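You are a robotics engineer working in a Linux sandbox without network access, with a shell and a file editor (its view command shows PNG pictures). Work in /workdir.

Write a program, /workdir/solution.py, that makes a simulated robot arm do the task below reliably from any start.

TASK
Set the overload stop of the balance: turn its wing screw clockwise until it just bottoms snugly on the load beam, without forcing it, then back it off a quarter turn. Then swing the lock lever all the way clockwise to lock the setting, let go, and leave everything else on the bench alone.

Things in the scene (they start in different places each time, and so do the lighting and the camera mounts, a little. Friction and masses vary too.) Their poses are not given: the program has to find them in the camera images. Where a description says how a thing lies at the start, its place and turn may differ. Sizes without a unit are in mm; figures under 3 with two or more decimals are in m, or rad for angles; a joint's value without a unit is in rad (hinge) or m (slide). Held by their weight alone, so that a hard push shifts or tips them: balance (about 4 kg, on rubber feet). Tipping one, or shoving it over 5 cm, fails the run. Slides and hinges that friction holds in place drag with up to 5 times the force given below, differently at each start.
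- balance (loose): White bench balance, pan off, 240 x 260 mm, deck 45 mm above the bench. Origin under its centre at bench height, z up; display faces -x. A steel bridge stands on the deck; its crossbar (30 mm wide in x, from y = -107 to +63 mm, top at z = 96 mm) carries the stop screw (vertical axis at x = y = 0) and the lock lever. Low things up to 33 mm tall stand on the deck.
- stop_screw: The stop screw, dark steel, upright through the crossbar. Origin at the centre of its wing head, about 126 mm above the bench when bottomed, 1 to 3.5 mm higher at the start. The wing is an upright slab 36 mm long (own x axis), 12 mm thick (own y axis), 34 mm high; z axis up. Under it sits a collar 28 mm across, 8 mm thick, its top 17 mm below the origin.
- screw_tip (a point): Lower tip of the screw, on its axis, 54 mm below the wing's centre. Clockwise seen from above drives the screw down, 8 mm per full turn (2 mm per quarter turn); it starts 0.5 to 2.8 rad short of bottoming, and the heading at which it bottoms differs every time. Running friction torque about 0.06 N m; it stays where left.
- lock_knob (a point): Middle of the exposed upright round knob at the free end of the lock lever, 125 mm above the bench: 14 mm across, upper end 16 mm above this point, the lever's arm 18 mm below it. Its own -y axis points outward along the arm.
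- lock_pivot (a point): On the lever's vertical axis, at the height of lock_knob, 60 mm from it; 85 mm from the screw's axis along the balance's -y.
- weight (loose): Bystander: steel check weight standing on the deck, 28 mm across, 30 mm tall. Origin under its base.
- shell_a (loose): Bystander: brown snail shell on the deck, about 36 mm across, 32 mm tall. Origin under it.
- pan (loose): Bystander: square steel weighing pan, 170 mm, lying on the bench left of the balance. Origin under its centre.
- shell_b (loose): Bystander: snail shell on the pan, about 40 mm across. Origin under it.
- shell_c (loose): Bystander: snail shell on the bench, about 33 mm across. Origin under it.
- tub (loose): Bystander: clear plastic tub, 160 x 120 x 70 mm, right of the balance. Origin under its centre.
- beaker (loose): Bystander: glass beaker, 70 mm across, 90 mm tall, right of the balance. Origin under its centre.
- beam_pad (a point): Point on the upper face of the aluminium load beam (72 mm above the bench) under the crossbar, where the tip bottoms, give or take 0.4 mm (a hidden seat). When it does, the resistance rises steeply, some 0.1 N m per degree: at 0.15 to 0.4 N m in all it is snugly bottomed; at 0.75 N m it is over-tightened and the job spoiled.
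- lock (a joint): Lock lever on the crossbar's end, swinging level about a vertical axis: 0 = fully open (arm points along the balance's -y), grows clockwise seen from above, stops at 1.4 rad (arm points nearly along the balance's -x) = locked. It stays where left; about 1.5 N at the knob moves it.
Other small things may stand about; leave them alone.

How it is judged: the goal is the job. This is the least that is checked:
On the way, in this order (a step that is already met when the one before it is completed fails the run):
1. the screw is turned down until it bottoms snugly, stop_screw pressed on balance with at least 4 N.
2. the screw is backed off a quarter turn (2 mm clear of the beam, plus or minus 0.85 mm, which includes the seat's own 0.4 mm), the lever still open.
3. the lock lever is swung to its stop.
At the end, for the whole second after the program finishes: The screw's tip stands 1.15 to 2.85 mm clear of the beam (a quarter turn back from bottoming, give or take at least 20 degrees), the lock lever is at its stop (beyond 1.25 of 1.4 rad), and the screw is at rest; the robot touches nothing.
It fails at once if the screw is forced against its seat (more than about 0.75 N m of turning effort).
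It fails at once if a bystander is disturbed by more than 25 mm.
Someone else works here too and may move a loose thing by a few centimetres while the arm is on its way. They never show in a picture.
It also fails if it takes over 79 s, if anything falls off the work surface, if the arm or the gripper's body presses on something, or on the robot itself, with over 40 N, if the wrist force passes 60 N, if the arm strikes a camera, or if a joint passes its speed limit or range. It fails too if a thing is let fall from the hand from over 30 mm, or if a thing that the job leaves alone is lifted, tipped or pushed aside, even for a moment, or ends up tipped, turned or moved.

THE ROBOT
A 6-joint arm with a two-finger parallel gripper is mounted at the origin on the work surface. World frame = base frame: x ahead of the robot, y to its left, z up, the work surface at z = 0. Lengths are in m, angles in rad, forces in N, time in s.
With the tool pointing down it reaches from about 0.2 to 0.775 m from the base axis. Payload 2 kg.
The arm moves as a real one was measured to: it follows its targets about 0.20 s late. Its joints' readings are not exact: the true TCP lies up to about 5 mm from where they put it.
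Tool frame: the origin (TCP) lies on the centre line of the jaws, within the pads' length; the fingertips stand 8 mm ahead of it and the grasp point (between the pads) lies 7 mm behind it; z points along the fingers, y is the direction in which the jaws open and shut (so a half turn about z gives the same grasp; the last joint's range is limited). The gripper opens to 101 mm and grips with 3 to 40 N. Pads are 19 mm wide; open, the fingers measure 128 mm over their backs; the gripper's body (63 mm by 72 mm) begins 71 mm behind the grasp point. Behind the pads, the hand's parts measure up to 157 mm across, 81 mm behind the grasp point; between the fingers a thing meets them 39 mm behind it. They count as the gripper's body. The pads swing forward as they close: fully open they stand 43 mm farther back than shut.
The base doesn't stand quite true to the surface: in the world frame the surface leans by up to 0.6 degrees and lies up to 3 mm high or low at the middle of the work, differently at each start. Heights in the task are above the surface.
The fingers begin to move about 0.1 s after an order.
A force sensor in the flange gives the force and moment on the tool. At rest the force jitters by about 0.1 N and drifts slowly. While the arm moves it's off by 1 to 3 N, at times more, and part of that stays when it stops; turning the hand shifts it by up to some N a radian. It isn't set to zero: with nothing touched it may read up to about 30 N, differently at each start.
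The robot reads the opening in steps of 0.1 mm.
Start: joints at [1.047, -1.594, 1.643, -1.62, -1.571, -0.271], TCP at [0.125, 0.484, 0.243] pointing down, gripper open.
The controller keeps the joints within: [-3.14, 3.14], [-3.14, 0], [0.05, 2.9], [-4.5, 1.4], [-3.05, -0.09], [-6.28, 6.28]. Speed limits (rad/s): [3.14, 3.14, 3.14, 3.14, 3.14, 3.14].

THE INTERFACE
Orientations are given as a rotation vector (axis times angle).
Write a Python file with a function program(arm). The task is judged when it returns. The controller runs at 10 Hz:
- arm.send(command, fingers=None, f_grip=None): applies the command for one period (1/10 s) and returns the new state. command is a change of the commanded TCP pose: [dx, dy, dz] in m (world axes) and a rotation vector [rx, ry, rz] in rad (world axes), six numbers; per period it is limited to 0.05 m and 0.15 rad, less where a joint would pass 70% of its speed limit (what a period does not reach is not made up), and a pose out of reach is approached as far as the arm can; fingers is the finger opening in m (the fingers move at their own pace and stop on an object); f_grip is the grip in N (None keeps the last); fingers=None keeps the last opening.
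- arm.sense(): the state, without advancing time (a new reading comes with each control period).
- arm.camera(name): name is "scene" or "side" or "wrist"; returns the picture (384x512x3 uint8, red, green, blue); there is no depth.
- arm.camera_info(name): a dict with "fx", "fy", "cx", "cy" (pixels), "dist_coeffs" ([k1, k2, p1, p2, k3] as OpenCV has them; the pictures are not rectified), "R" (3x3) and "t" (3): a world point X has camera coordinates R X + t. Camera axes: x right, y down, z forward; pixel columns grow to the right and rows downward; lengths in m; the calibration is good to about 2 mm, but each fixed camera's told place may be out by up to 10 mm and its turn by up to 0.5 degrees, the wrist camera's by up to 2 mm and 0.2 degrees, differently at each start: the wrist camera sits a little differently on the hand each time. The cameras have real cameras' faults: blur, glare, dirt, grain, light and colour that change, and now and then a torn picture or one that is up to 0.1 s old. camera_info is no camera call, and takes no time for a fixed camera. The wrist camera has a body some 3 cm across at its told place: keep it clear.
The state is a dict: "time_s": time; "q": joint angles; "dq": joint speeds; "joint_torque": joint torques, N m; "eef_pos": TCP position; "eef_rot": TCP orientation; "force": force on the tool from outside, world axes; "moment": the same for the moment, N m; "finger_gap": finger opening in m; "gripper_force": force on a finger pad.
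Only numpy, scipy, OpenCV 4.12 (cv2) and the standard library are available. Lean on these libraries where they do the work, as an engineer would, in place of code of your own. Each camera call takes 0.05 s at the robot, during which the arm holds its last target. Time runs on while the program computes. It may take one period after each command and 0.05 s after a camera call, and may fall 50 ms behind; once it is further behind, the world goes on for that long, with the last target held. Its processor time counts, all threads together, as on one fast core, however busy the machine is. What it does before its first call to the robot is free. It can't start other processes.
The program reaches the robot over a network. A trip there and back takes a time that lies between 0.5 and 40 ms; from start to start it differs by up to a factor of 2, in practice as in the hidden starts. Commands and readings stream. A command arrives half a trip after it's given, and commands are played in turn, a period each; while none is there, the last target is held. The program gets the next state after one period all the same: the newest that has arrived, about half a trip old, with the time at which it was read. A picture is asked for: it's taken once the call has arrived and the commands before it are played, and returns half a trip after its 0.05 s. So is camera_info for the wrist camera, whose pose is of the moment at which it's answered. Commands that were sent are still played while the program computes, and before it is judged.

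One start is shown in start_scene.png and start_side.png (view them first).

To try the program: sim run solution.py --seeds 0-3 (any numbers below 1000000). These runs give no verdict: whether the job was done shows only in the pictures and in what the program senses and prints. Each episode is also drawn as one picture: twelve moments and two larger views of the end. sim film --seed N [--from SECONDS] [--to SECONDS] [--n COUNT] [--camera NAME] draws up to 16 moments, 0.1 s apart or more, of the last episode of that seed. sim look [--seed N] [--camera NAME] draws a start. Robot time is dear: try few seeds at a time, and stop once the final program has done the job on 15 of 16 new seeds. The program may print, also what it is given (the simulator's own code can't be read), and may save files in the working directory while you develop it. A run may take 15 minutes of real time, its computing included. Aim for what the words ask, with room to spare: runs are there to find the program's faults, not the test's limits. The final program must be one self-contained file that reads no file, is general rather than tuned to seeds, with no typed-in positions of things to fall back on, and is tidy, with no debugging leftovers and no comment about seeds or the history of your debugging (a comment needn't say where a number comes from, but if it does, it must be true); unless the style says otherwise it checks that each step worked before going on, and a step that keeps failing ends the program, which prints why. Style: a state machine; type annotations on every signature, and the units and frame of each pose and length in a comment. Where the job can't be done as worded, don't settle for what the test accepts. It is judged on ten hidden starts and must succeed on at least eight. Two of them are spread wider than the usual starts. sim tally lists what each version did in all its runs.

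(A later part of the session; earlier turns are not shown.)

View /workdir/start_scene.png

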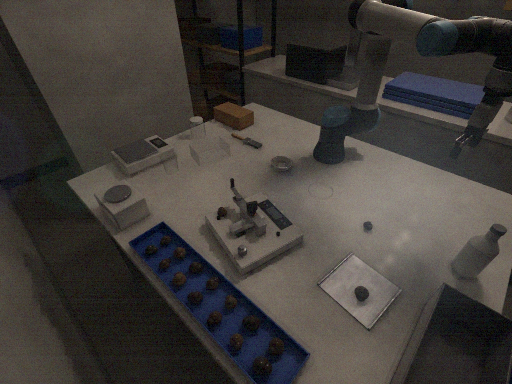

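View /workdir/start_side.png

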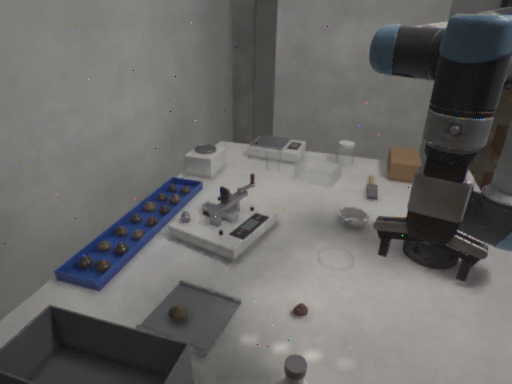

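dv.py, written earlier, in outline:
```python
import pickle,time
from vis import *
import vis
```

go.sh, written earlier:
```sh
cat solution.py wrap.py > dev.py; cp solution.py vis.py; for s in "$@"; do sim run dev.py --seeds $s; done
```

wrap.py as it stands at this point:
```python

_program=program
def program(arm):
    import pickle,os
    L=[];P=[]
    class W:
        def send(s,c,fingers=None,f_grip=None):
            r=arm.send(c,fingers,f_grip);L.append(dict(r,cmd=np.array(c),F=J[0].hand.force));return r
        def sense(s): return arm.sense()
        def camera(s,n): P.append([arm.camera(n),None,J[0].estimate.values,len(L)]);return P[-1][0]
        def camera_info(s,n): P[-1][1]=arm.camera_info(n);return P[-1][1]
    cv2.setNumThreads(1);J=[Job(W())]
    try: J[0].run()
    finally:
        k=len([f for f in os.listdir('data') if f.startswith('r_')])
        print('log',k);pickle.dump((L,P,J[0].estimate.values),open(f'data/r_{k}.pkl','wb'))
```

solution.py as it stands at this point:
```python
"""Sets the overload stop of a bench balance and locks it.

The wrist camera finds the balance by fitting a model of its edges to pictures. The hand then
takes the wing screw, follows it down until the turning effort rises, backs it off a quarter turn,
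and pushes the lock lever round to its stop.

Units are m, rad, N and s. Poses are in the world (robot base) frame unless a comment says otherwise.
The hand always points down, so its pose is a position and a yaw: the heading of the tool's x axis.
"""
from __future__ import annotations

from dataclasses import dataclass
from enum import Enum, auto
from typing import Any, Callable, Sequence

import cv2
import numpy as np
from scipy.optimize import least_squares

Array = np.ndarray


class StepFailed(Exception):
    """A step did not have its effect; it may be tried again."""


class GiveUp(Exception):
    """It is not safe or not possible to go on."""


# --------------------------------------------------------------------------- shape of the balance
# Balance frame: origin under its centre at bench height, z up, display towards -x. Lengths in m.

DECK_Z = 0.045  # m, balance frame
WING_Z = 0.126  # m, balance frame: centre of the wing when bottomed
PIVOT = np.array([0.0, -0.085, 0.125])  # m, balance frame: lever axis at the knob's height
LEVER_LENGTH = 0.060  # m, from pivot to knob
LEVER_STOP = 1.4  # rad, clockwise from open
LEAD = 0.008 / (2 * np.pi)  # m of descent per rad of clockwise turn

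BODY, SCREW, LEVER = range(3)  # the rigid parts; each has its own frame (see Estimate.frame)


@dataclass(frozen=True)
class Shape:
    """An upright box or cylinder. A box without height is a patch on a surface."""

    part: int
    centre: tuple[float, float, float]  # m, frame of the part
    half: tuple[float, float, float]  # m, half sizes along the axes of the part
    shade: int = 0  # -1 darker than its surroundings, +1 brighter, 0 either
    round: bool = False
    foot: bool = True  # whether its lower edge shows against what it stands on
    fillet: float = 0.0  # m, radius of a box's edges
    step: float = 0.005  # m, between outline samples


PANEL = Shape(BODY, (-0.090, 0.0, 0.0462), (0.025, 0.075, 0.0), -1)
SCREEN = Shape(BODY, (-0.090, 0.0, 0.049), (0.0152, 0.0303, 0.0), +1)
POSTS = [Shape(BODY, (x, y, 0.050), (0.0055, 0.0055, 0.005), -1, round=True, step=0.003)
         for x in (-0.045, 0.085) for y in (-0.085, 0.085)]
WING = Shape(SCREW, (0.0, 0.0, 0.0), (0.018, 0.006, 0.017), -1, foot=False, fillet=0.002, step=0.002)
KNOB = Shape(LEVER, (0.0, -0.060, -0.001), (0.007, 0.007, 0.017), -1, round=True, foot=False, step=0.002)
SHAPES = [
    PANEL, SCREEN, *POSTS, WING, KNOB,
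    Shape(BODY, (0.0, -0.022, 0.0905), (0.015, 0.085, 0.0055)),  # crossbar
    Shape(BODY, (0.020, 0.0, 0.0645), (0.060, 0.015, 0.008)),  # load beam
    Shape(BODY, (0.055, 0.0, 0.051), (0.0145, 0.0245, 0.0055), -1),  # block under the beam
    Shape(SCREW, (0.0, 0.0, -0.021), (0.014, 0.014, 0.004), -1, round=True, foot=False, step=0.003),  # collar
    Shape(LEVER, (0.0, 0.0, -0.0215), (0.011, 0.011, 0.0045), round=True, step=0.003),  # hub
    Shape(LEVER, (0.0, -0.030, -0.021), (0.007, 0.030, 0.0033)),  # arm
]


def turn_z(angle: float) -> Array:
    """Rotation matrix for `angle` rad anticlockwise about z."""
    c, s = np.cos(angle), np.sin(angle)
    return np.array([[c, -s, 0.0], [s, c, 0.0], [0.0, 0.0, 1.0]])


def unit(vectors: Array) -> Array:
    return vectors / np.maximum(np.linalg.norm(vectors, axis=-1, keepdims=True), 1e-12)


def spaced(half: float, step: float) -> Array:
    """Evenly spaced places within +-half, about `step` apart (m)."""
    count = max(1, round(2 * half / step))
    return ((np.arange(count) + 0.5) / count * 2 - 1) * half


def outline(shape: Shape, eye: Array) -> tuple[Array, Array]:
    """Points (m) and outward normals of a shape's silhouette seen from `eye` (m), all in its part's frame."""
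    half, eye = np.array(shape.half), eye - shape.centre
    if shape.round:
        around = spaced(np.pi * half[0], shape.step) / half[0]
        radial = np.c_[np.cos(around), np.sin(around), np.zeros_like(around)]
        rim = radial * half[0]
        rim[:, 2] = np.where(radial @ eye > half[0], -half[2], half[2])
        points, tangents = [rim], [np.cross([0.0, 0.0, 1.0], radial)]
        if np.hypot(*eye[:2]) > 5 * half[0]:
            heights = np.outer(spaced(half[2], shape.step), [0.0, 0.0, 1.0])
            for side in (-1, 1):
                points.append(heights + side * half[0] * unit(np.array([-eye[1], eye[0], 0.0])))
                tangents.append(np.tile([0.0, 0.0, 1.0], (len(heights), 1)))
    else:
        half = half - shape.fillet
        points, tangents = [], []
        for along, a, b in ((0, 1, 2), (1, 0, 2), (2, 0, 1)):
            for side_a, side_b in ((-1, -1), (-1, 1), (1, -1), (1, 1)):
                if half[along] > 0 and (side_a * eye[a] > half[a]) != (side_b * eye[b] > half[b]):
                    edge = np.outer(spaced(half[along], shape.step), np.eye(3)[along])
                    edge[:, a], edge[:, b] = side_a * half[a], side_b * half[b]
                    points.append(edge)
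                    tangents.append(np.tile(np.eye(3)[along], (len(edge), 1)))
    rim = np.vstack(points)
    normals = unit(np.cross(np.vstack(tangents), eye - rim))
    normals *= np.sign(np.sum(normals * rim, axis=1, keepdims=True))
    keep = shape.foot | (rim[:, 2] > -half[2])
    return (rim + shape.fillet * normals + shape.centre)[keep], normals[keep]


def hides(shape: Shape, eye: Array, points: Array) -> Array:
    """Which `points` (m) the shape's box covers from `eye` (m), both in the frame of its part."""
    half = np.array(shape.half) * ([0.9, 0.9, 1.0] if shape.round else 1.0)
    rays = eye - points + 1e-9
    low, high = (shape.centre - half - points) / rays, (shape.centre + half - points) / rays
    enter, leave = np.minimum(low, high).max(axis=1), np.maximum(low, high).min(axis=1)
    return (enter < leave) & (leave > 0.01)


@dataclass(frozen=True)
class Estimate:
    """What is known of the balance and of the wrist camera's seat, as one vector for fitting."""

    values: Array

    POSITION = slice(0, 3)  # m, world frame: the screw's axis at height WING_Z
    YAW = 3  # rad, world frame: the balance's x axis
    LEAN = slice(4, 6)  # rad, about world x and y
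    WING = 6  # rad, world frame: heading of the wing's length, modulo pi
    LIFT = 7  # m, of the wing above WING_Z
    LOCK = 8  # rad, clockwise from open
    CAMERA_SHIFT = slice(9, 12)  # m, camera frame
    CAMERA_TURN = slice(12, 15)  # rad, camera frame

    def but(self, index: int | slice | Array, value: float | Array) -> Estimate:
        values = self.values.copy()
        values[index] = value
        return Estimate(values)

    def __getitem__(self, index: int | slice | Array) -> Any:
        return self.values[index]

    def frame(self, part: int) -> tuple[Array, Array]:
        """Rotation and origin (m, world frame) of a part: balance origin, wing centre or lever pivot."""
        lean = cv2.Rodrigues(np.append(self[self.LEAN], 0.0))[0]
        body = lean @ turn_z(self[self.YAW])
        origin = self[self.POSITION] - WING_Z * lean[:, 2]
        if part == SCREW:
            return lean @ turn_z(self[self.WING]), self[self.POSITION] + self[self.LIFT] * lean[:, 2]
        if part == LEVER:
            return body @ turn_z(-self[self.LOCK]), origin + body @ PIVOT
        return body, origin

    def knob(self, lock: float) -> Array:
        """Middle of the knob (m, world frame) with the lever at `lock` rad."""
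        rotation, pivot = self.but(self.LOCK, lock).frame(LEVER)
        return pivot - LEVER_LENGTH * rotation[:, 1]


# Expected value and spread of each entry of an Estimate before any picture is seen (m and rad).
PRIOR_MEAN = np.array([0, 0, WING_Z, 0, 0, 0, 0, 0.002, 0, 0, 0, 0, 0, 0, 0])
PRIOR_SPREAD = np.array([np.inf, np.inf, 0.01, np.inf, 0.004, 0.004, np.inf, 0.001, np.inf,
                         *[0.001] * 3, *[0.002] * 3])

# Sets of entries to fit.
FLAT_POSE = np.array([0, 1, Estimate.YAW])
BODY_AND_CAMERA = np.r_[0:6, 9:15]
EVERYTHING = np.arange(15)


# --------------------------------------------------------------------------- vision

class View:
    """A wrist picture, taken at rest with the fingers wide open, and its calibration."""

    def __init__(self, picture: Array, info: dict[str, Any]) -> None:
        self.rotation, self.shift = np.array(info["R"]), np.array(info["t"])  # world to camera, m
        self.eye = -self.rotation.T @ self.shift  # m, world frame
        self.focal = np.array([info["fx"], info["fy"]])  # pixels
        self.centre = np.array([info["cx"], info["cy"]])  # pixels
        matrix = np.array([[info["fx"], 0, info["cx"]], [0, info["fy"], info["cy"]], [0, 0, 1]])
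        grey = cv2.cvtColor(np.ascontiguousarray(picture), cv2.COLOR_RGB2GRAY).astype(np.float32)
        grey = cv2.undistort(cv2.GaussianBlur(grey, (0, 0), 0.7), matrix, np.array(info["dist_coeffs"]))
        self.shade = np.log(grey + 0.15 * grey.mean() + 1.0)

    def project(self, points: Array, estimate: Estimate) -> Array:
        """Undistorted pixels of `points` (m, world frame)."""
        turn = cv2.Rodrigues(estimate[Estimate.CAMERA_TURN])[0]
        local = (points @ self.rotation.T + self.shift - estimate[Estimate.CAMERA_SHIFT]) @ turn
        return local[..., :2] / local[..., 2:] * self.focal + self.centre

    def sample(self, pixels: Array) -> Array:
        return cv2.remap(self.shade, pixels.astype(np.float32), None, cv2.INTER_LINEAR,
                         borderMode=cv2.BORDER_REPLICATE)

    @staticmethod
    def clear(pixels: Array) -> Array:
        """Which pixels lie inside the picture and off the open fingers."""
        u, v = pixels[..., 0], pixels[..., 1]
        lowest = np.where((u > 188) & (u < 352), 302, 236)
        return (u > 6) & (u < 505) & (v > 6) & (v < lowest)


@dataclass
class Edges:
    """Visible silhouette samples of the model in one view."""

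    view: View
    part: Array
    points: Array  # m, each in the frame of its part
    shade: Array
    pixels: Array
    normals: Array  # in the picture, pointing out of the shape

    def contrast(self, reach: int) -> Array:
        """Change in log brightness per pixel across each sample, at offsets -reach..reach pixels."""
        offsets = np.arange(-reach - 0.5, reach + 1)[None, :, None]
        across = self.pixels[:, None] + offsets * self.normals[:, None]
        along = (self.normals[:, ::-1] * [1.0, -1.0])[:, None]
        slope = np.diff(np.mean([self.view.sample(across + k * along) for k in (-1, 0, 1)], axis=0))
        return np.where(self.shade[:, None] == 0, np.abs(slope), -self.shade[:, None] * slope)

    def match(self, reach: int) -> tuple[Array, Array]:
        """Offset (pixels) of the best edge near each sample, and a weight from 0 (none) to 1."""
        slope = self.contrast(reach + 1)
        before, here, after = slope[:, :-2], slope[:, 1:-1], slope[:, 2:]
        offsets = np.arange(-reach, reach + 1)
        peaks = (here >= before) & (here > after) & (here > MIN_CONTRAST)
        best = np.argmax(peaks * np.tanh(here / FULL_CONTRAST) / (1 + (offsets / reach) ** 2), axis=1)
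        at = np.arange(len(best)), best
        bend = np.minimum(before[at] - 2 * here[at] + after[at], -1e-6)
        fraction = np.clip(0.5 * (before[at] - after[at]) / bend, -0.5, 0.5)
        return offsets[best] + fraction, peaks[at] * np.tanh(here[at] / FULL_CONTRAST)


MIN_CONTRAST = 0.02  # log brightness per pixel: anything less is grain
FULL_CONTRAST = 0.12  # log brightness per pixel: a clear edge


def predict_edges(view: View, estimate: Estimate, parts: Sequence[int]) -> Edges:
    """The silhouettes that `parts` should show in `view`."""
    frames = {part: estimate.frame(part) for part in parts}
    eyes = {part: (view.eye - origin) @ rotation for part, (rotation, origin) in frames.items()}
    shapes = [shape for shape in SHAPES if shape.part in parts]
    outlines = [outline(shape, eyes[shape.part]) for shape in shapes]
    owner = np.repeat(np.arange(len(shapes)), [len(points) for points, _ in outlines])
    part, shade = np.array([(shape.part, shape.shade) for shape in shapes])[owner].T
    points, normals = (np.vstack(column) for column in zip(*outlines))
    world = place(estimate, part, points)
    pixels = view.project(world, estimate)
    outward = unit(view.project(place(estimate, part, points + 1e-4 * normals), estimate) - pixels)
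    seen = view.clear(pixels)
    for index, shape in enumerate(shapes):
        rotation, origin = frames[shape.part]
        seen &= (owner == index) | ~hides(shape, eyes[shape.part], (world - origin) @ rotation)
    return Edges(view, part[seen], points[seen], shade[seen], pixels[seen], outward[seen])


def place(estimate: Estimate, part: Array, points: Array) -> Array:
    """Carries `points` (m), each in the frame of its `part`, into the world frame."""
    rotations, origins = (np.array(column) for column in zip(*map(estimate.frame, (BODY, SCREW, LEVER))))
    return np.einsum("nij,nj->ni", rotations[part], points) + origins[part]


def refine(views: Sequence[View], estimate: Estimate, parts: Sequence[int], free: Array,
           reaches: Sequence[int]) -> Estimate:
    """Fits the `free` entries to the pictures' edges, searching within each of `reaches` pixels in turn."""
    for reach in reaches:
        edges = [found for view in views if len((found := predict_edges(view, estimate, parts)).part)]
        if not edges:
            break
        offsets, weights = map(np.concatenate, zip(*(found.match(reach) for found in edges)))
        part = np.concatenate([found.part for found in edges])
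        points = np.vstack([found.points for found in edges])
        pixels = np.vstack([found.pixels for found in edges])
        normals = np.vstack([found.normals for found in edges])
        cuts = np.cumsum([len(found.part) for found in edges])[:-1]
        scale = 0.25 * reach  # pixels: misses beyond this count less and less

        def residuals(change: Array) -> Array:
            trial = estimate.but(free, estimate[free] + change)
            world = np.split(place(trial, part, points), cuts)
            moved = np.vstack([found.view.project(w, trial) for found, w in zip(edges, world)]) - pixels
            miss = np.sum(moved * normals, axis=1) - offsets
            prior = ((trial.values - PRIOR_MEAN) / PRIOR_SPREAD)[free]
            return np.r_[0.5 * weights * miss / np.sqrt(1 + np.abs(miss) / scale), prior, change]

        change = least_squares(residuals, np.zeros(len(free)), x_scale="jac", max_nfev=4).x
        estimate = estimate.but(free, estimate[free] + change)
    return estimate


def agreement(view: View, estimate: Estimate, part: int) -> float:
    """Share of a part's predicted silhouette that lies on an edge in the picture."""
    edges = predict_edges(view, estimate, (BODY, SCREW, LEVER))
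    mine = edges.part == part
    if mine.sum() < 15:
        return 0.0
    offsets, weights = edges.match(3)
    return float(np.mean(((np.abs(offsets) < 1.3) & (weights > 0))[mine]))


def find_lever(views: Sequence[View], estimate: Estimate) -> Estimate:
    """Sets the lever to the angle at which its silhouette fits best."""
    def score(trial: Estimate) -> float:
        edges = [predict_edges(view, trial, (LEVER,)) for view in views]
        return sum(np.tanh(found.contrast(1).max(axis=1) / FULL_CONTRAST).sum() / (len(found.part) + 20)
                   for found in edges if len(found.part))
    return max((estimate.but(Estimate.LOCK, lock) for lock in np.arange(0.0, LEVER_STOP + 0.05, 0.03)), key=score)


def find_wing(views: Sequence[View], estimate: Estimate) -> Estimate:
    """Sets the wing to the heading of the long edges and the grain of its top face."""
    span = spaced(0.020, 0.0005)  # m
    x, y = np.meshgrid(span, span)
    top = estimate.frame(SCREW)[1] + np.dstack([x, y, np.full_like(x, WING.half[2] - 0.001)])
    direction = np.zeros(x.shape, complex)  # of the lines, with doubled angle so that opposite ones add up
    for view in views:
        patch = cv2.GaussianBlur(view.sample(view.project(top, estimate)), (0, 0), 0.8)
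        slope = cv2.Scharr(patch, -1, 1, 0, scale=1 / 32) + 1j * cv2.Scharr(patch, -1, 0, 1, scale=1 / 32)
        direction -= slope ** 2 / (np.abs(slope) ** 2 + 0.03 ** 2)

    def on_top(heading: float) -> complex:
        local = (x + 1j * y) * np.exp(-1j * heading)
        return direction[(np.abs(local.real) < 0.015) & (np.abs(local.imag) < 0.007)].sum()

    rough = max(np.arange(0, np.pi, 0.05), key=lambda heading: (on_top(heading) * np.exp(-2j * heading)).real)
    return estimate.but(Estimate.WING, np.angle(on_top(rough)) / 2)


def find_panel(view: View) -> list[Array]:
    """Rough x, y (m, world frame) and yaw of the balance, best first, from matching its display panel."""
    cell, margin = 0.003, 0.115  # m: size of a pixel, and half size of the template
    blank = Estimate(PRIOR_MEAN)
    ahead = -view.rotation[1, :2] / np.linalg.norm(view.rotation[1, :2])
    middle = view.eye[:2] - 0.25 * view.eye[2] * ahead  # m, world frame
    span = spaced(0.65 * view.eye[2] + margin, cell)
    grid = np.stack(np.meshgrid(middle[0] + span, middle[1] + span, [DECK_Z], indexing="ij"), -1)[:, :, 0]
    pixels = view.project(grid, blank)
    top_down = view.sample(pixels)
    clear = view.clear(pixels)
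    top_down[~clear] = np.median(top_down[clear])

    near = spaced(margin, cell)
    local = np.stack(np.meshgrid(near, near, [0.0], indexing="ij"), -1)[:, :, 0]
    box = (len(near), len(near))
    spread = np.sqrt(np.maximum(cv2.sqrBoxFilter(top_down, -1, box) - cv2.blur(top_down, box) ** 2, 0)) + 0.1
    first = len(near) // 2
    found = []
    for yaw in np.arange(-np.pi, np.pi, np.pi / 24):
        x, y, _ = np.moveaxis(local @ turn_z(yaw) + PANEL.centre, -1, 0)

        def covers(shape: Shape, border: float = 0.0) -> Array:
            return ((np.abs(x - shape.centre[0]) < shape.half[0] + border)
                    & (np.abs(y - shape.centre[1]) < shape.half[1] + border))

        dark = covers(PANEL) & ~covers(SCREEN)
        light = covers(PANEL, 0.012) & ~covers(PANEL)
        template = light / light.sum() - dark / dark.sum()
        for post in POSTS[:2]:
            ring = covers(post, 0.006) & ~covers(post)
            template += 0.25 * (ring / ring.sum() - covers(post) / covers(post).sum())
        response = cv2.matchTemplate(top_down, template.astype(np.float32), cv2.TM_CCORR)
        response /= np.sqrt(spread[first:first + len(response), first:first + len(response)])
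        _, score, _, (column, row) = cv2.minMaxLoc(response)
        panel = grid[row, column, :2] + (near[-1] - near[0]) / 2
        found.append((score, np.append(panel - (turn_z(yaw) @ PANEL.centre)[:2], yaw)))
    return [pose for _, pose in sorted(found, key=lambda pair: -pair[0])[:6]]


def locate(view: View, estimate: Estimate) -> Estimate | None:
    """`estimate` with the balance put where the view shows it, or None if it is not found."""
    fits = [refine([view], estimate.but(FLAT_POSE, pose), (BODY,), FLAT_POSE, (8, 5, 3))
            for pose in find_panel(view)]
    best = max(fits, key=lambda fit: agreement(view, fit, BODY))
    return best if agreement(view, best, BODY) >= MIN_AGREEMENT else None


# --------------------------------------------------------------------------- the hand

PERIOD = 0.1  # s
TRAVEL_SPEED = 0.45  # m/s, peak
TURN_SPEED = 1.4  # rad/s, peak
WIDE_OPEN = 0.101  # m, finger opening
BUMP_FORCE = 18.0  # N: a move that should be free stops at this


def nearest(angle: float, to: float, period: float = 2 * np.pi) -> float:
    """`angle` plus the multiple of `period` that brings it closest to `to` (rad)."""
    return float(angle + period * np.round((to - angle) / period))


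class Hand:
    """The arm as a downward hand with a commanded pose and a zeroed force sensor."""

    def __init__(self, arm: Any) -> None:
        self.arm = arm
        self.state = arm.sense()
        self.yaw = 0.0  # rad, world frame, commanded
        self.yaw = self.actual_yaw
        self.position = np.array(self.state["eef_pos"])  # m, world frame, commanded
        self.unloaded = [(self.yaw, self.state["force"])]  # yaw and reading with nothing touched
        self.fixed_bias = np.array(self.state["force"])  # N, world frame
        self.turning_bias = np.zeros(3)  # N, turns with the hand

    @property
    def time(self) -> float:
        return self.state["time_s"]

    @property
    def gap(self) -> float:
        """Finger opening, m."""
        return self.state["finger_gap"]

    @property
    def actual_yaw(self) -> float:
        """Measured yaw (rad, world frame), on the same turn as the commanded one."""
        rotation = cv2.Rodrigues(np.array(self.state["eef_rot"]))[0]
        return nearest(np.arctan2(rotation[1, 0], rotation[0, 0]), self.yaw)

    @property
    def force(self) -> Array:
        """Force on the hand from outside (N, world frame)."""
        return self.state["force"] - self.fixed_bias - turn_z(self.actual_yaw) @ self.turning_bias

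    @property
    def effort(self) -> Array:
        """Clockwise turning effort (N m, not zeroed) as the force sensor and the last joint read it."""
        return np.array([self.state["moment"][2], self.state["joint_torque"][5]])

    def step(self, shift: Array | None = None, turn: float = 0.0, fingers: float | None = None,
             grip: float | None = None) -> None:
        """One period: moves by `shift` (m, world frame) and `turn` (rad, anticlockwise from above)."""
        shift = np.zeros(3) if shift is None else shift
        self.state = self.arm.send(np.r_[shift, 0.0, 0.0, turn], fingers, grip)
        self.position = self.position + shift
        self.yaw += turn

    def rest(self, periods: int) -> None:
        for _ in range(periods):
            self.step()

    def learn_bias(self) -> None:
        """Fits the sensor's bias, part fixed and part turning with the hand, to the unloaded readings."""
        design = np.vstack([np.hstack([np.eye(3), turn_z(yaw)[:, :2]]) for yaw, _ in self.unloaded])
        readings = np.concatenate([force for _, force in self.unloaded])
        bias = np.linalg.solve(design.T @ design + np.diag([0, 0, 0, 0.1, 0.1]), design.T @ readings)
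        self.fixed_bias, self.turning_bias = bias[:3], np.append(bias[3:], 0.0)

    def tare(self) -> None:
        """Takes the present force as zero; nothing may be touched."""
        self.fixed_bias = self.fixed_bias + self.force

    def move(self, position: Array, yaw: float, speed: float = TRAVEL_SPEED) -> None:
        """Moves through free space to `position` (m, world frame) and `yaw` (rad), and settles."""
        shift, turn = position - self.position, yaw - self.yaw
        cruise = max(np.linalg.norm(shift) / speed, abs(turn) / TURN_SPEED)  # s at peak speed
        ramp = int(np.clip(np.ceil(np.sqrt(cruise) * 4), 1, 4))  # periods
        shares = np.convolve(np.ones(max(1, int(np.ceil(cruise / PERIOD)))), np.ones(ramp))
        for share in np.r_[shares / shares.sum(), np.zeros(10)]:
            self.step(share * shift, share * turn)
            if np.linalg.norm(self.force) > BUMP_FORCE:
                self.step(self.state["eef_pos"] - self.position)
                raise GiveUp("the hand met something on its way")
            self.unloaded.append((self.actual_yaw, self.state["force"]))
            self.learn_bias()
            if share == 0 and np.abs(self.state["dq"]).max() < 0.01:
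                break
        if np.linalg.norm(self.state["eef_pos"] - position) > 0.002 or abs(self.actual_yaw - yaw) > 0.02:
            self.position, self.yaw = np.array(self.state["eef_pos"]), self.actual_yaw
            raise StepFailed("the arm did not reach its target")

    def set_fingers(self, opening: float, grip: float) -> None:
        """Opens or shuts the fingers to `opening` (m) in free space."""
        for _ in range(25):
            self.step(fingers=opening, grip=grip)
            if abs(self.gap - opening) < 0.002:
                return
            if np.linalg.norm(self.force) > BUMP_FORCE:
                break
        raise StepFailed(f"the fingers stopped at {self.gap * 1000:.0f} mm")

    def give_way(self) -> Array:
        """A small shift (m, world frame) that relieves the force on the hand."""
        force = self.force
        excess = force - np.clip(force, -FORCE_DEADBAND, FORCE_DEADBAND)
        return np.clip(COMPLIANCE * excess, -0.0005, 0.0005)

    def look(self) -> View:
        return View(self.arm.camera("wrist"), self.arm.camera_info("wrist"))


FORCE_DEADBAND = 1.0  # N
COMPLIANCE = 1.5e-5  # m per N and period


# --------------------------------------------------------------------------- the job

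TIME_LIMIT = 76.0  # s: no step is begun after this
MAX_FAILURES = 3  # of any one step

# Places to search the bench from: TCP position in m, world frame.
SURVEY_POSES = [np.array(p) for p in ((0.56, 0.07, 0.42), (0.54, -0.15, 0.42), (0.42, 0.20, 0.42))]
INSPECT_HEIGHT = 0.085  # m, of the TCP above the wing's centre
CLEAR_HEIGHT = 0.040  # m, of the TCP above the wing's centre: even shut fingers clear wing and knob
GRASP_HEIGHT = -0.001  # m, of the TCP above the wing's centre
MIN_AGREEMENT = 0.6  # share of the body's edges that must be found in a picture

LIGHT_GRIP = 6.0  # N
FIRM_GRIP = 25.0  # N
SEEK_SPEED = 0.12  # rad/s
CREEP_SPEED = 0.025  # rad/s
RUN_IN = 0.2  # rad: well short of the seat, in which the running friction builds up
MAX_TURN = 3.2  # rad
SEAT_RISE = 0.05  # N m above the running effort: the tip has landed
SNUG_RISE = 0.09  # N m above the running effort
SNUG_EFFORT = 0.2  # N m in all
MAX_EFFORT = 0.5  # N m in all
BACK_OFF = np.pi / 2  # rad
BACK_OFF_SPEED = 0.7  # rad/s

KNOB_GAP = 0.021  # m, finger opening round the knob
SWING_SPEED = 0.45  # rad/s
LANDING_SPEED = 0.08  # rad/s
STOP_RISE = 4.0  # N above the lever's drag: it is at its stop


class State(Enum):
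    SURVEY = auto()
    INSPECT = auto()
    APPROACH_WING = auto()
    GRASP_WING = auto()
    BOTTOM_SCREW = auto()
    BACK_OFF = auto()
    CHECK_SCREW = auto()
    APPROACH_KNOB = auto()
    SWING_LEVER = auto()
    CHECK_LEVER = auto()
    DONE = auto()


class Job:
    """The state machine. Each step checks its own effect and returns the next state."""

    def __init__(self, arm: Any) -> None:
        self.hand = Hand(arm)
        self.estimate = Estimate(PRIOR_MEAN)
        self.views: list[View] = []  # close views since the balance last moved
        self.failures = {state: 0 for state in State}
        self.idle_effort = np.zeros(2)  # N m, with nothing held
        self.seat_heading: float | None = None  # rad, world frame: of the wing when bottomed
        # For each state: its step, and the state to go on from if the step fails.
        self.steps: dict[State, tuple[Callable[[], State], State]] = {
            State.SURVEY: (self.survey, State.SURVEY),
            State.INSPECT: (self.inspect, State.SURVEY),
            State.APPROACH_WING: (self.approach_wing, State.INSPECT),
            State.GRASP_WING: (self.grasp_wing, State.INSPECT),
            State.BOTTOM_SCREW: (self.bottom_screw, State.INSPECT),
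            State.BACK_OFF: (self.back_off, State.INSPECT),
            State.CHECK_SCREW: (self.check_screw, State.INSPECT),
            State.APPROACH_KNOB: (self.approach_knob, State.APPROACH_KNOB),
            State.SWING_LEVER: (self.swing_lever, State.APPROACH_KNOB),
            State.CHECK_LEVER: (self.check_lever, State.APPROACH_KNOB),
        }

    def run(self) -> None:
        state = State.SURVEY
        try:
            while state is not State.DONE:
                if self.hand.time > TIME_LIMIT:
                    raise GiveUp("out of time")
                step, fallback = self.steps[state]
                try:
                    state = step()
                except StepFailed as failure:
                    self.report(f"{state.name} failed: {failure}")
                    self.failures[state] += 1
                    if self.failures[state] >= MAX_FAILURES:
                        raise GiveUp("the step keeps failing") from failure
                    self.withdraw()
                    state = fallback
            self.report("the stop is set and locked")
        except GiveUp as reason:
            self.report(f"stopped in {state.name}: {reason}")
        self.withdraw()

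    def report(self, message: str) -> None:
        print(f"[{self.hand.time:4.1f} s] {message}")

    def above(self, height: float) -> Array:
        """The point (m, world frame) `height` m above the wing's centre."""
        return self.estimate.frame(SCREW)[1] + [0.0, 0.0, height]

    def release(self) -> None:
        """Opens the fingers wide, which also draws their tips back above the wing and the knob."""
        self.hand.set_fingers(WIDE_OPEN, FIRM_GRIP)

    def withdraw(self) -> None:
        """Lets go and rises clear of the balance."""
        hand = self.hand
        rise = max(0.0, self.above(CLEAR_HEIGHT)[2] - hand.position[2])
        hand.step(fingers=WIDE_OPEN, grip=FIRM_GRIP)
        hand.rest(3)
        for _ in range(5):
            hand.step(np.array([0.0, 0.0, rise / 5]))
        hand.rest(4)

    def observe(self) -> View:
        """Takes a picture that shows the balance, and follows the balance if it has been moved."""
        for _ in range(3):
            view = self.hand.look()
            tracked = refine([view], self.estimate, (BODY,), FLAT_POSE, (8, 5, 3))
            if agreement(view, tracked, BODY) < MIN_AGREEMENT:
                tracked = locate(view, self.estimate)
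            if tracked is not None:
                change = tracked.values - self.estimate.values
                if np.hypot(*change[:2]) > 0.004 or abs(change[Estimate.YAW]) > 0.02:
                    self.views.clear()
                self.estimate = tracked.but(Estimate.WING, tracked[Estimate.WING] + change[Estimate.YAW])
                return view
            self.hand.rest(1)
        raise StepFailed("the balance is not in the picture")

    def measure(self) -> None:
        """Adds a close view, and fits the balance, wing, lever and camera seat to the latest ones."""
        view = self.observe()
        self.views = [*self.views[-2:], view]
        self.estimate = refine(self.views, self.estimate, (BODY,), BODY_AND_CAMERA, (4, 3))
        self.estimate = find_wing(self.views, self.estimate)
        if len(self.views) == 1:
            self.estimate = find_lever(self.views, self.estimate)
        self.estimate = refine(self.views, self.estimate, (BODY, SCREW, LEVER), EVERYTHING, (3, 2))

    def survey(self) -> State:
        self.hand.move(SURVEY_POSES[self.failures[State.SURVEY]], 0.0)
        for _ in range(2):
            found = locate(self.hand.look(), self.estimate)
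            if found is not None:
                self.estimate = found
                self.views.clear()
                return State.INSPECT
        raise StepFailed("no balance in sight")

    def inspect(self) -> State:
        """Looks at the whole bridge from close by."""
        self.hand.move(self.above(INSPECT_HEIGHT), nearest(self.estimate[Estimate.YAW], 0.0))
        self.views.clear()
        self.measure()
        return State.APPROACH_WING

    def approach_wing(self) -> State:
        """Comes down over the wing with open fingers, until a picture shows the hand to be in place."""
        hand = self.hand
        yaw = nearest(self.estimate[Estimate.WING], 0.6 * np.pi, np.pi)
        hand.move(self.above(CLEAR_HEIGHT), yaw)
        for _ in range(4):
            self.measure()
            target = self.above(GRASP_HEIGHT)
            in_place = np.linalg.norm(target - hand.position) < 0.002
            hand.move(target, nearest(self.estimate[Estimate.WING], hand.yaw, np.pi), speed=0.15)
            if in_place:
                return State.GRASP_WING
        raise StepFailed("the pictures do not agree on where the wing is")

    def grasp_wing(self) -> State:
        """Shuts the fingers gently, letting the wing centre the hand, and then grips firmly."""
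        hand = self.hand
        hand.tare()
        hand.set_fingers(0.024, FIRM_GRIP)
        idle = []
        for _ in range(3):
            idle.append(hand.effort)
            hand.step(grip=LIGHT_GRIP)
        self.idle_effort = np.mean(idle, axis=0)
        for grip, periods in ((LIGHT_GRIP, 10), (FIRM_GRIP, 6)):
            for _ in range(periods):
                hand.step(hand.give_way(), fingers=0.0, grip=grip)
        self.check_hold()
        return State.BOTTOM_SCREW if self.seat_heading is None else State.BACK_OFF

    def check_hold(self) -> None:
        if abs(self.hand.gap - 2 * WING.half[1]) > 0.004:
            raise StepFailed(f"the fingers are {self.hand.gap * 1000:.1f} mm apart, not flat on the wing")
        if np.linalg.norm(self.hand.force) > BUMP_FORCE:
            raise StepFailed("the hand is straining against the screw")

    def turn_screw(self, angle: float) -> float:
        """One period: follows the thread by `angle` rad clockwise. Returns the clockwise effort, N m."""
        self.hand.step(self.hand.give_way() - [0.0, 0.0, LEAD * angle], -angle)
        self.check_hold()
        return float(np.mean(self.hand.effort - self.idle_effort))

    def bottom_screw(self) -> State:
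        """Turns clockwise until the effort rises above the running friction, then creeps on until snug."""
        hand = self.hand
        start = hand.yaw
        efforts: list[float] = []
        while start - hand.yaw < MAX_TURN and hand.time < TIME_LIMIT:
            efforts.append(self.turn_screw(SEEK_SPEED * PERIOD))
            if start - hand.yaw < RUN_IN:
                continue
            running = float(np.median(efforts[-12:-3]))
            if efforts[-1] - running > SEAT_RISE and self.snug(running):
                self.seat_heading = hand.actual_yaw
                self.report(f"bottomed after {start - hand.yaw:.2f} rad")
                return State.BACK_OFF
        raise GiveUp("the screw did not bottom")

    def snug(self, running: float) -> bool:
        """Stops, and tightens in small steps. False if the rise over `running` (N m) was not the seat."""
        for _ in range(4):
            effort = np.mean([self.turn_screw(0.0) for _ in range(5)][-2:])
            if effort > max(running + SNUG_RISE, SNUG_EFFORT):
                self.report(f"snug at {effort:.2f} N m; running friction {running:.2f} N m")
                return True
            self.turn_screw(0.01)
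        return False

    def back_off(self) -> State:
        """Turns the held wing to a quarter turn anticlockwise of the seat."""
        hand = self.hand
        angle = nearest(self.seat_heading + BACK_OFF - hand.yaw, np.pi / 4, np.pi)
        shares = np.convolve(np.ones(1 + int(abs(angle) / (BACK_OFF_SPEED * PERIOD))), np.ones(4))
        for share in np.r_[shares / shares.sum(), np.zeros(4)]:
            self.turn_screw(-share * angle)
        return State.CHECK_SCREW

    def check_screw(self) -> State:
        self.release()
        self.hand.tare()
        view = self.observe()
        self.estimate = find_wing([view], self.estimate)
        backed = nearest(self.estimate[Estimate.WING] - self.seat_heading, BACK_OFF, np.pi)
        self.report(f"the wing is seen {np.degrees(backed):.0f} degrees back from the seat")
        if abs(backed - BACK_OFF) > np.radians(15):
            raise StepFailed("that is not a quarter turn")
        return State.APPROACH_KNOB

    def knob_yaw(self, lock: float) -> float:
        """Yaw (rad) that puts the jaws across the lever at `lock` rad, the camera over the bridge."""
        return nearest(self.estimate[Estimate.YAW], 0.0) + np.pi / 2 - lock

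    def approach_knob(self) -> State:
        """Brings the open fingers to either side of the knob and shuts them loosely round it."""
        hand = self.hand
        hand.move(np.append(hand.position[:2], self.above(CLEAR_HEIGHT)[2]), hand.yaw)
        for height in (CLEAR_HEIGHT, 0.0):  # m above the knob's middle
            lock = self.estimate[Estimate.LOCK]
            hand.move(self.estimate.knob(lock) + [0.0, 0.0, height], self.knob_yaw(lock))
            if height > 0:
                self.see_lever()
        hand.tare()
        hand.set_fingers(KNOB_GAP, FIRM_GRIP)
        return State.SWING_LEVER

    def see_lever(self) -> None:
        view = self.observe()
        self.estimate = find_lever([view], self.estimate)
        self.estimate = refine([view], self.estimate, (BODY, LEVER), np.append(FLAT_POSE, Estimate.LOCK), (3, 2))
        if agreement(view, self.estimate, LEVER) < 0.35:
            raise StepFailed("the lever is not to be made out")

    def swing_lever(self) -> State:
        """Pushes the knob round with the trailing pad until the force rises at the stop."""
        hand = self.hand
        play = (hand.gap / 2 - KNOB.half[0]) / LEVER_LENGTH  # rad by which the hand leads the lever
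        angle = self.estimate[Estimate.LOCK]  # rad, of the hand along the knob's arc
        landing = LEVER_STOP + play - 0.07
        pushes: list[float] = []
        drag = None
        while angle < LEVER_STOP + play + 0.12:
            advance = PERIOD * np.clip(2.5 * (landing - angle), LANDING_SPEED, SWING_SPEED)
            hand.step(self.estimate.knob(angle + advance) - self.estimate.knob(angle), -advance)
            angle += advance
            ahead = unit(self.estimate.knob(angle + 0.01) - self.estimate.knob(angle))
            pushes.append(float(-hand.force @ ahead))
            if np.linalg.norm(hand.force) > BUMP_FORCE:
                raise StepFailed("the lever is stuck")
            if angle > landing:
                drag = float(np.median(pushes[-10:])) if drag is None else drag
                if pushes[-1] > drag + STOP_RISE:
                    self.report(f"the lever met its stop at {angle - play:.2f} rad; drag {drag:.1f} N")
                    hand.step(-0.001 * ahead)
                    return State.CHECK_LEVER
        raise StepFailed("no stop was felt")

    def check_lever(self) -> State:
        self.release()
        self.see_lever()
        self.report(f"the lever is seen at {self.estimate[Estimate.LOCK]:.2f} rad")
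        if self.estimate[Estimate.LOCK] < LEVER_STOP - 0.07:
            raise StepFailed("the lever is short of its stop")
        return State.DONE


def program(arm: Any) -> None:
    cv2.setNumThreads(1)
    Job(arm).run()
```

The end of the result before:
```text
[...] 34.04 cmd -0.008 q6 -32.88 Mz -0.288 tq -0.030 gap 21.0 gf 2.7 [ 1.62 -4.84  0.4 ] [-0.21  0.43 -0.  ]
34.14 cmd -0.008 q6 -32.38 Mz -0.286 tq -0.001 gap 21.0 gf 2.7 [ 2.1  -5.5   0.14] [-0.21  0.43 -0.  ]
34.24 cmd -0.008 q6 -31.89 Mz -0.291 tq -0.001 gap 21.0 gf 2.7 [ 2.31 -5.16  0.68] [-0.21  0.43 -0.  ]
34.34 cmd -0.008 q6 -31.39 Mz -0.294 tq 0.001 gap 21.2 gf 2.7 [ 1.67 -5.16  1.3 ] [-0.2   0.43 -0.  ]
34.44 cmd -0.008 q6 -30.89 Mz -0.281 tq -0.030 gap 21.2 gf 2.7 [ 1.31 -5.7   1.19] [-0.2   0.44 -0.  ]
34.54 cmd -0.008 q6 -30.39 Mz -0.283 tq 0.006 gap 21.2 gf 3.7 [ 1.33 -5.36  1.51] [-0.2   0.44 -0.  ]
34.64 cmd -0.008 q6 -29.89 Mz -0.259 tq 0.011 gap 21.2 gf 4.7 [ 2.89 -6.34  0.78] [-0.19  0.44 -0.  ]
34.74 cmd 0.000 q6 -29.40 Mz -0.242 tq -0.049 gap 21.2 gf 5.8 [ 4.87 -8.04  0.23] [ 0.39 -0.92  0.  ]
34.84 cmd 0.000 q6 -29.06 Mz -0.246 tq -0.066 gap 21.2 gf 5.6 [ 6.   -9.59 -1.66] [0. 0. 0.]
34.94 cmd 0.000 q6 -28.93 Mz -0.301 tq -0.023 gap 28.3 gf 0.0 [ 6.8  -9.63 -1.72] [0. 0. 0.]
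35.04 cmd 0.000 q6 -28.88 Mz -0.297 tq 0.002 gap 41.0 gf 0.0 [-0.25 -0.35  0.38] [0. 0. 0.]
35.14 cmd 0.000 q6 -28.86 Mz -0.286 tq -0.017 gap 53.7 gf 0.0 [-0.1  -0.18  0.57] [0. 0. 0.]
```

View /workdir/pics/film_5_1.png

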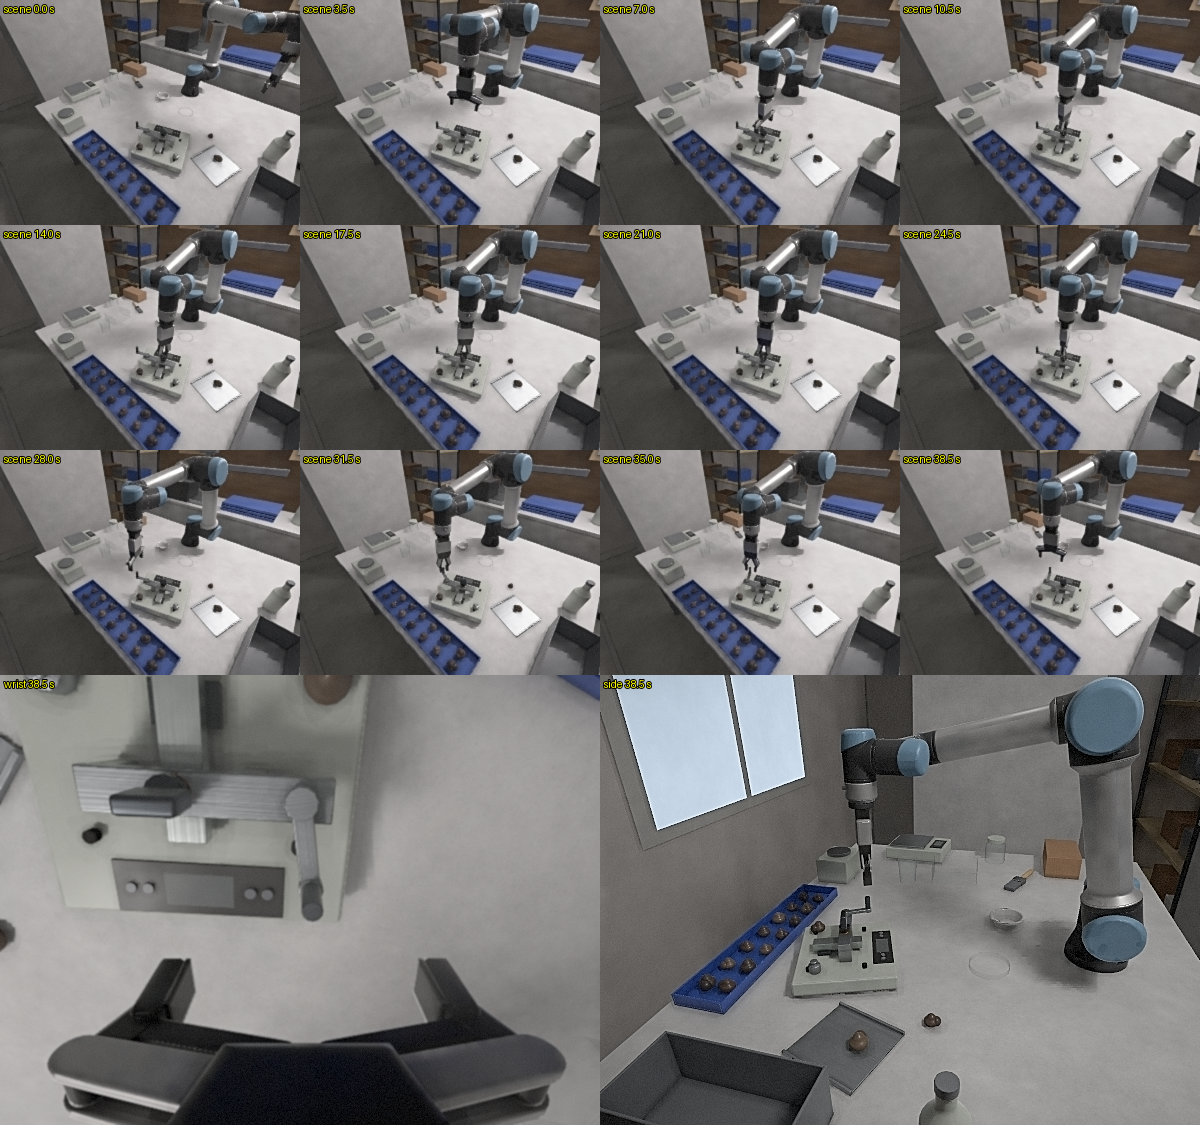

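```bash
cd /workdir; cat > ed1.py <<'E'
s=open('solution.py').read()
def rep(a,b):
    global s
    assert s.count(a)==1,(s.count(a),a)
    s=s.replace(a,b)
def between(a,b,new):
    global s
    i=s.index(a);j=s.index(b,i);s=s[:i]+new+s[j:]
# constants to their sections
rep('''MIN_CONTRAST = 0.02  # log brightness per pixel: anything less is grain
FULL_CONTRAST = 0.12  # log brightness per pixel: a clear edge


''','')
rep('''class View:''','''MIN_CONTRAST = 0.02  # log brightness per pixel: anything less is grain
FULL_CONTRAST = 0.12  # log brightness per pixel: a clear edge
MIN_AGREEMENT = 0.6  # share of the body's edges that must be found in a picture
SURE_AGREEMENT = 0.8  # above this share no other pose is tried


class View:''')
rep('''MIN_AGREEMENT = 0.6  # share of the body's edges that must be found in a picture

LIGHT''','''
LIGHT''')
rep('''FORCE_DEADBAND = 1.0  # N
COMPLIANCE = 1.5e-5  # m per N and period


''','')
rep('''stops at this
''','''stops at this
FORCE_DEADBAND = 1.0  # N
COMPLIANCE = 2e-5  # m per N and period
''')
between('def locate(','# -----','''def locate(view: View, estimate: Estimate, search: bool) -> Estimate | None:
    """`estimate` with the balance put where the view shows it, or None if it is not found.

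    Unless told to `search` the whole picture, looks first where the estimate has it.
    """
    def fit(pose: Array) -> tuple[float, Estimate]:
        fitted = refine([view], estimate.but(FLAT_POSE, pose), (BODY,), FLAT_POSE, (8, 5, 3))
        return agreement(view, fitted, BODY), fitted

    fits = [] if search else [fit(estimate[FLAT_POSE])]
    if search or fits[0][0] < SURE_AGREEMENT:
        fits += [fit(pose) for pose in find_panel(view)]
    share, best = max(fits, key=lambda pair: pair[0])
    return best if share >= MIN_AGREEMENT else None


''')
between('            tracked = refine([view], self','            if tracked is not None','            tracked = locate(view, self.estimate, search=False)\n')
rep('locate(self.hand.look(), self.estimate)','locate(self.hand.look(), self.estimate, search=True)')
# effort
between('    @property\n    def effort','    def step(','''    @property
    def effort(self) -> float:
        """Clockwise turning effort at a steady speed (N m): the mean of the last joint's and the sensor's."""
        return float(self.state["joint_torque"][5] + self.state["moment"][2] - self.moment_drift) / 2

''')
rep('''turns with the hand

''','''turns with the hand
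        # N m: the sensor's moment about z drifts; the last joint's torque, which does not, keeps it true.
        self.moment_drift = self.state["moment"][2] - self.state["joint_torque"][5]

''')
rep('''        self.yaw += turn
''','''        self.yaw += turn
        self.moment_drift += 0.1 * (self.state["moment"][2] - self.state["joint_torque"][5] - self.moment_drift)
''')
rep('self.idle_effort = np.zeros(2)','self.idle_effort = 0.0')
rep('''        for _ in range(3):
            idle.append''','''        for _ in range(4):
            idle.append''')
rep('np.mean(idle, axis=0)','float(np.mean(idle))')
rep('return float(np.mean(self.hand.effort - self.idle_effort))','return self.hand.effort - self.idle_effort')
between('SEEK_SPEED =','BACK_OFF = np','''SEEK_SPEED = 0.09  # rad/s: slow enough to stop within the snug range despite the arm's lag
RUN_IN = 15  # periods of turning before the running friction is known
MAX_FRICTION = 0.32  # N m: the running friction assumed until then
MAX_TURN = 3.3  # rad
SEAT_RISE = 0.04  # N m above the running friction: the tip may have landed
SNUG_RISE = 0.07  # N m above the running friction: it is pressing on the beam
SNUG_EFFORT = 0.2  # N m in all, at least
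SNUG_STEP = 0.01  # rad
''')
between('            if start - hand.yaw < RUN_IN','    def back_off','''            running = MAX_FRICTION if len(efforts) < RUN_IN else float(np.median(efforts[-15:-4]))
            running = min(running, MAX_FRICTION)
            if efforts[-1] > running + SEAT_RISE and self.make_snug(running):
                self.seat_heading = hand.actual_yaw - self.estimate[Estimate.YAW]
                self.report(f"bottomed after {start - hand.yaw:.2f} rad")
                return State.BACK_OFF
        raise GiveUp("the screw did not bottom")

    def make_snug(self, running: float) -> bool:
        """Stops, and tightens in small steps. False if the rise over `running` (N m) was not the seat."""
        for _ in range(6):
            effort = np.mean([self.turn_screw(0.0) for _ in range(6)][-3:])
            if effort > max(running + SNUG_RISE, SNUG_EFFORT):
                self.report(f"snug at {effort:.2f} N m; running friction {running:.2f} N m")
                return True
            if effort < running + SEAT_RISE / 2:
                break
            self.turn_screw(SNUG_STEP)
        return False

''')
rep('None  # rad, world frame: of the wing when bottomed','None  # rad, balance frame: of the wing when bottomed\n        self.screw_is_set = False')
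rep('''        angle = nearest(self.seat_heading + BACK_OFF - hand.yaw, np.pi / 4, np.pi)
''','''        angle = BACK_OFF - self.from_seat(self.hand.yaw)
''')
rep('''anticlockwise of the seat."""
        hand = self.hand
''','''anticlockwise of the seat."""
''')
rep('''    def back_off(''','''    def from_seat(self, heading: float) -> float:
        """How far (rad, anticlockwise) a wing at `heading` (rad, world frame) is from bottoming."""
        return nearest(heading - self.estimate[Estimate.YAW] - self.seat_heading, 0.7 * BACK_OFF, np.pi)

    def back_off(''')
between('    def check_screw','    def knob_yaw','''    def check_screw(self) -> State:
        """Lets go, and checks in a picture that the wing came round with the hand."""
        self.release()
        view = self.observe()
        self.estimate = find_wing([view], self.estimate.but(Estimate.LIFT, LEAD * BACK_OFF))
        backed = self.from_seat(self.estimate[Estimate.WING])
        self.report(f"the wing is seen {np.degrees(backed):.0f} degrees back from the seat")
        if abs(backed - BACK_OFF) > np.radians(15):
            raise StepFailed("that is not a quarter turn")
        self.screw_is_set = True
        return State.APPROACH_KNOB

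''')
rep('''        self.measure()
        return State.APPROACH_WING''','''        self.measure()
        return State.APPROACH_KNOB if self.screw_is_set else State.APPROACH_WING''')
between('        # For each state: its step','    def run(','''        self.steps: dict[State, Callable[[], State]] = {
            State.SURVEY: self.survey,
            State.INSPECT: self.inspect,
            State.APPROACH_WING: self.approach_wing,
            State.GRASP_WING: self.grasp_wing,
            State.BOTTOM_SCREW: self.bottom_screw,
            State.BACK_OFF: self.back_off,
            State.CHECK_SCREW: self.check_screw,
            State.APPROACH_KNOB: self.approach_knob,
            State.SWING_LEVER: self.swing_lever,
            State.CHECK_LEVER: self.check_lever,
        }

''')
rep('''                step, fallback = self.steps[state]
''','')
rep('state = step()','state = self.steps[state]()')
rep('state = fallback','state = State.SURVEY if state in (State.SURVEY, State.INSPECT) else State.INSPECT')
rep('''    def run(self) -> None:
''','''    def run(self) -> None:
        """Runs the steps in turn. After a failed one the hand lets go and looks at the balance afresh."""
''')
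rep("STOP_RISE = 4.0  # N above the lever's drag: it is at its stop","STOP_RISE = 1.5  # N of pad force above that of the lever's drag: it is at its stop")
between('        landing = LEVER_STOP','    def check_lever','''        landing = LEVER_STOP + play - 0.06  # rad: from here on the stop may come
        pushes: list[float] = []  # N, pad force
        drag = None
        while angle < landing + 0.25:
            advance = PERIOD * np.clip(2.5 * (landing - angle), LANDING_SPEED, SWING_SPEED)
            shift = self.estimate.knob(angle + advance) - self.estimate.knob(angle)
            hand.step(shift, -advance)
            angle += advance
            pushes.append(hand.state["gripper_force"])
            if angle > landing:
                drag = float(np.median(pushes[-10:])) if drag is None else drag
                if pushes[-1] > drag + STOP_RISE:
                    hand.step(-0.001 * unit(shift))
                    return State.CHECK_LEVER
            if np.linalg.norm(hand.force) > BUMP_FORCE:
                raise StepFailed("the lever is stuck")
        raise StepFailed("no stop was felt")

''')
rep('''    def check_lever(self) -> State:
''','''    def check_lever(self) -> State:
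        """Lets go, and checks in a picture that the lever is at its stop."""
''')
rep('''    def see_lever(self) -> None:
''','''    def see_lever(self) -> None:
        """Measures the lever's angle in a new picture."""
''')
rep('''    def survey(self) -> State:
''','''    def survey(self) -> State:
        """Finds the balance from high above the bench."""
''')
rep('''    def check_hold(self) -> None:
''','''    def check_hold(self) -> None:
        """Fails the step unless the pads lie flat on the wing without strain."""
''')
open('solution.py','w').write(s)
E
python3 ed1.py
cat > summ.py <<'E'
import sys
from dv import *
for k in sys.argv[1:]:
    L,P,e=pickle.load(open(f'data/r_{k}.pkl','rb'));g=lambda n:np.array([s[n] for s in L]);t=g('time_s')
    held=(g('finger_gap')<.015);c=g('cmd')[:,5];seek=held&(abs(c+.009)<1e-4);tq=g('joint_torque')[:,5];still=held&(c==0)&(t>t[seek][0])&(t<t[held&(c>0)][0])
    cage=(abs(g('finger_gap')-.021)<.001)&(c<0)
    print(k,'run %.3f'%np.median(tq[seek]),'snug %.2f'%np.sort(tq[still])[-3:].mean(),'stops',still.sum(),'Fheld %.1f'%np.linalg.norm(g('F')[held],axis=1).max(),'giveway mm',g('cmd')[held&(c==0),:3].sum(0)*1e3,'lever F %.1f'%np.linalg.norm(g('F')[cage],axis=1).max(),'pad',np.median(g('gripper_force')[cage]).round(1),g('gripper_force')[cage][-1].round(1))
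    E=[Estimate(p[2]) for p in P[1:]]+[Estimate(e)];V=[View(p[0],p[1]) for p in P]
    for v,x,p in zip(V,E,P): print('   t%.1f'%t[p[3]-1],x.values[[0,1,2,3,6,8]],np.round([agreement(v,x,q) for q in range(3)],2))
E
sh go.sh 0 4 5; python3 summ.py 1 2 3
```

```text
seed 0: ran (50.13 s, 1.01 s of it while the program computed)
  peaks (forces smoothed over 0.04 s; joint_speed as a share of its limit): {'wrist_N': 12.48, 'joint_speed': 0.43}
  printed:
    [32.4 s] snug at 0.21 N m; running friction 0.06 N m
    [32.4 s] bottomed after 1.68 rad
    [36.2 s] the wing is seen 89 degrees back from the seat
    [47.1 s] the lever is seen at 1.39 rad
    [47.1 s] the stop is set and locked
    log 1
seed 0 drawn, picture: /workdir/pics/film_6_0.png
1 run
seed 4: ran (51.3 s, 0.67 s of it while the program computed)
  peaks (forces smoothed over 0.04 s; joint_speed as a share of its limit): {'wrist_N': 7.94, 'joint_speed': 0.44}
  printed:
    [35.1 s] snug at 0.20 N m; running friction 0.06 N m
    [35.1 s] bottomed after 2.09 rad
    [39.0 s] the wing is seen 90 degrees back from the seat
    [48.5 s] the lever is seen at 1.40 rad
    [48.5 s] the stop is set and locked
    log 2
seed 4 drawn, picture: /workdir/pics/film_7_4.png
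1 run
seed 5: ran (54.4 s, 0.72 s of it while the program computed)
  peaks (forces smoothed over 0.04 s; joint_speed as a share of its limit): {'wrist_N': 11.8, 'joint_speed': 0.51}
  printed:
    [36.9 s] snug at 0.20 N m; running friction 0.04 N m
    [36.9 s] bottomed after 2.32 rad
    [40.8 s] the wing is seen 88 degrees back from the seat
    [51.6 s] the lever is seen at 1.39 rad
    [51.6 s] the stop is set and locked
    log 3
seed 5 drawn, picture: /workdir/pics/film_8_5.png
1 run
1 run 0.063 snug 0.21 stops 12 Fheld 3.9 giveway mm [0.0366 0.0356 0.1731] lever F 8.8 pad 2.5 5.1
   t2.3 [ 0.5926 -0.1062  0.126  -0.3918  0.      0.    ] [0.92 0.89 0.36]
   t4.1 [ 0.5938 -0.1055  0.1315 -0.3923 -0.1598  0.1075] [0.91 0.76 0.86]
   t7.9 [ 0.5941 -0.1057  0.1313 -0.3928 -0.1256  0.1149] [0.91 0.72 0.69]
   t9.1 [ 0.594  -0.1056  0.1313 -0.3928 -0.1226  0.1152] [0.89 0.72 0.59]
   t36.2 [ 0.5941 -0.1055  0.1313 -0.3928 -0.2484  0.1152] [0.91 0.76 0.64]
   t39.5 [ 0.5938 -0.1065  0.1313 -0.3921 -0.2479  0.1115] [0.99 0.   0.77]
   t47.1 [ 0.5935 -0.1063  0.1313 -0.3936 -0.2499  1.3877] [0.76 0.52 0.82]
2 run 0.062 snug 0.20 stops 6 Fheld 3.4 giveway mm [-0.0688 -0.0084  0.1768] lever F 4.7 pad 0.9 2.9
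   t2.3 [ 0.5892 -0.0327  0.126  -0.3415  0.      0.    ] [0.83 0.28 0.26]
   t4.0 [ 0.5898 -0.0325  0.1292 -0.3401  1.4633  0.188 ] [0.84 0.98 0.79]
   t6.4 [ 0.5893 -0.0325  0.1293 -0.3394  1.4682  0.1882] [0.84 0.63 0.8 ]
   t7.6 [ 0.5893 -0.0324  0.1295 -0.3391  1.497   0.1881] [0.83 0.62 0.59]
   t39.0 [ 0.5892 -0.0322  0.1295 -0.3382  0.9838  0.1881] [0.87 0.6  0.72]
   t41.1 [ 0.5893 -0.0331  0.1295 -0.3397  0.9823  0.1873] [0.87 0.   0.8 ]
   t48.5 [ 0.5891 -0.0328  0.1295 -0.3413  0.9806  1.3951] [0.92 0.43 0.79]
3 run 0.065 snug 0.22 stops 12 Fheld 5.2 giveway mm [-0.1214  0.2795  0.2323] lever F 8.0 pad 2.4 4.7
   t2.3 [ 0.5796  0.1493  0.126  -0.1785  0.      0.    ] [0.95 0.42 0.75]
   t3.9 [ 0.5789  0.1487  0.128  -0.1788  0.4801 -0.0048] [0.97 0.93 0.89]
   t5.5 [ 0.5779  0.1493  0.1283 -0.1786  0.4759 -0.0045] [0.94 0.78 0.67]
   t6.7 [ 0.5777  0.1494  0.1284 -0.1785  0.4746 -0.0045] [0.96 0.7  0.  ]
   t40.8 [ 0.5775  0.1492  0.1284 -0.1783 -0.3077 -0.0045] [0.94 0.48 0.85]
   t43.9 [ 0.5782  0.1493  0.1284 -0.1787 -0.3082  0.0037] [0.97 0.   0.84]
   t51.6 [ 0.578   0.1484  0.1284 -0.1801 -0.31    1.3942] [0.93 0.57 0.84]
```

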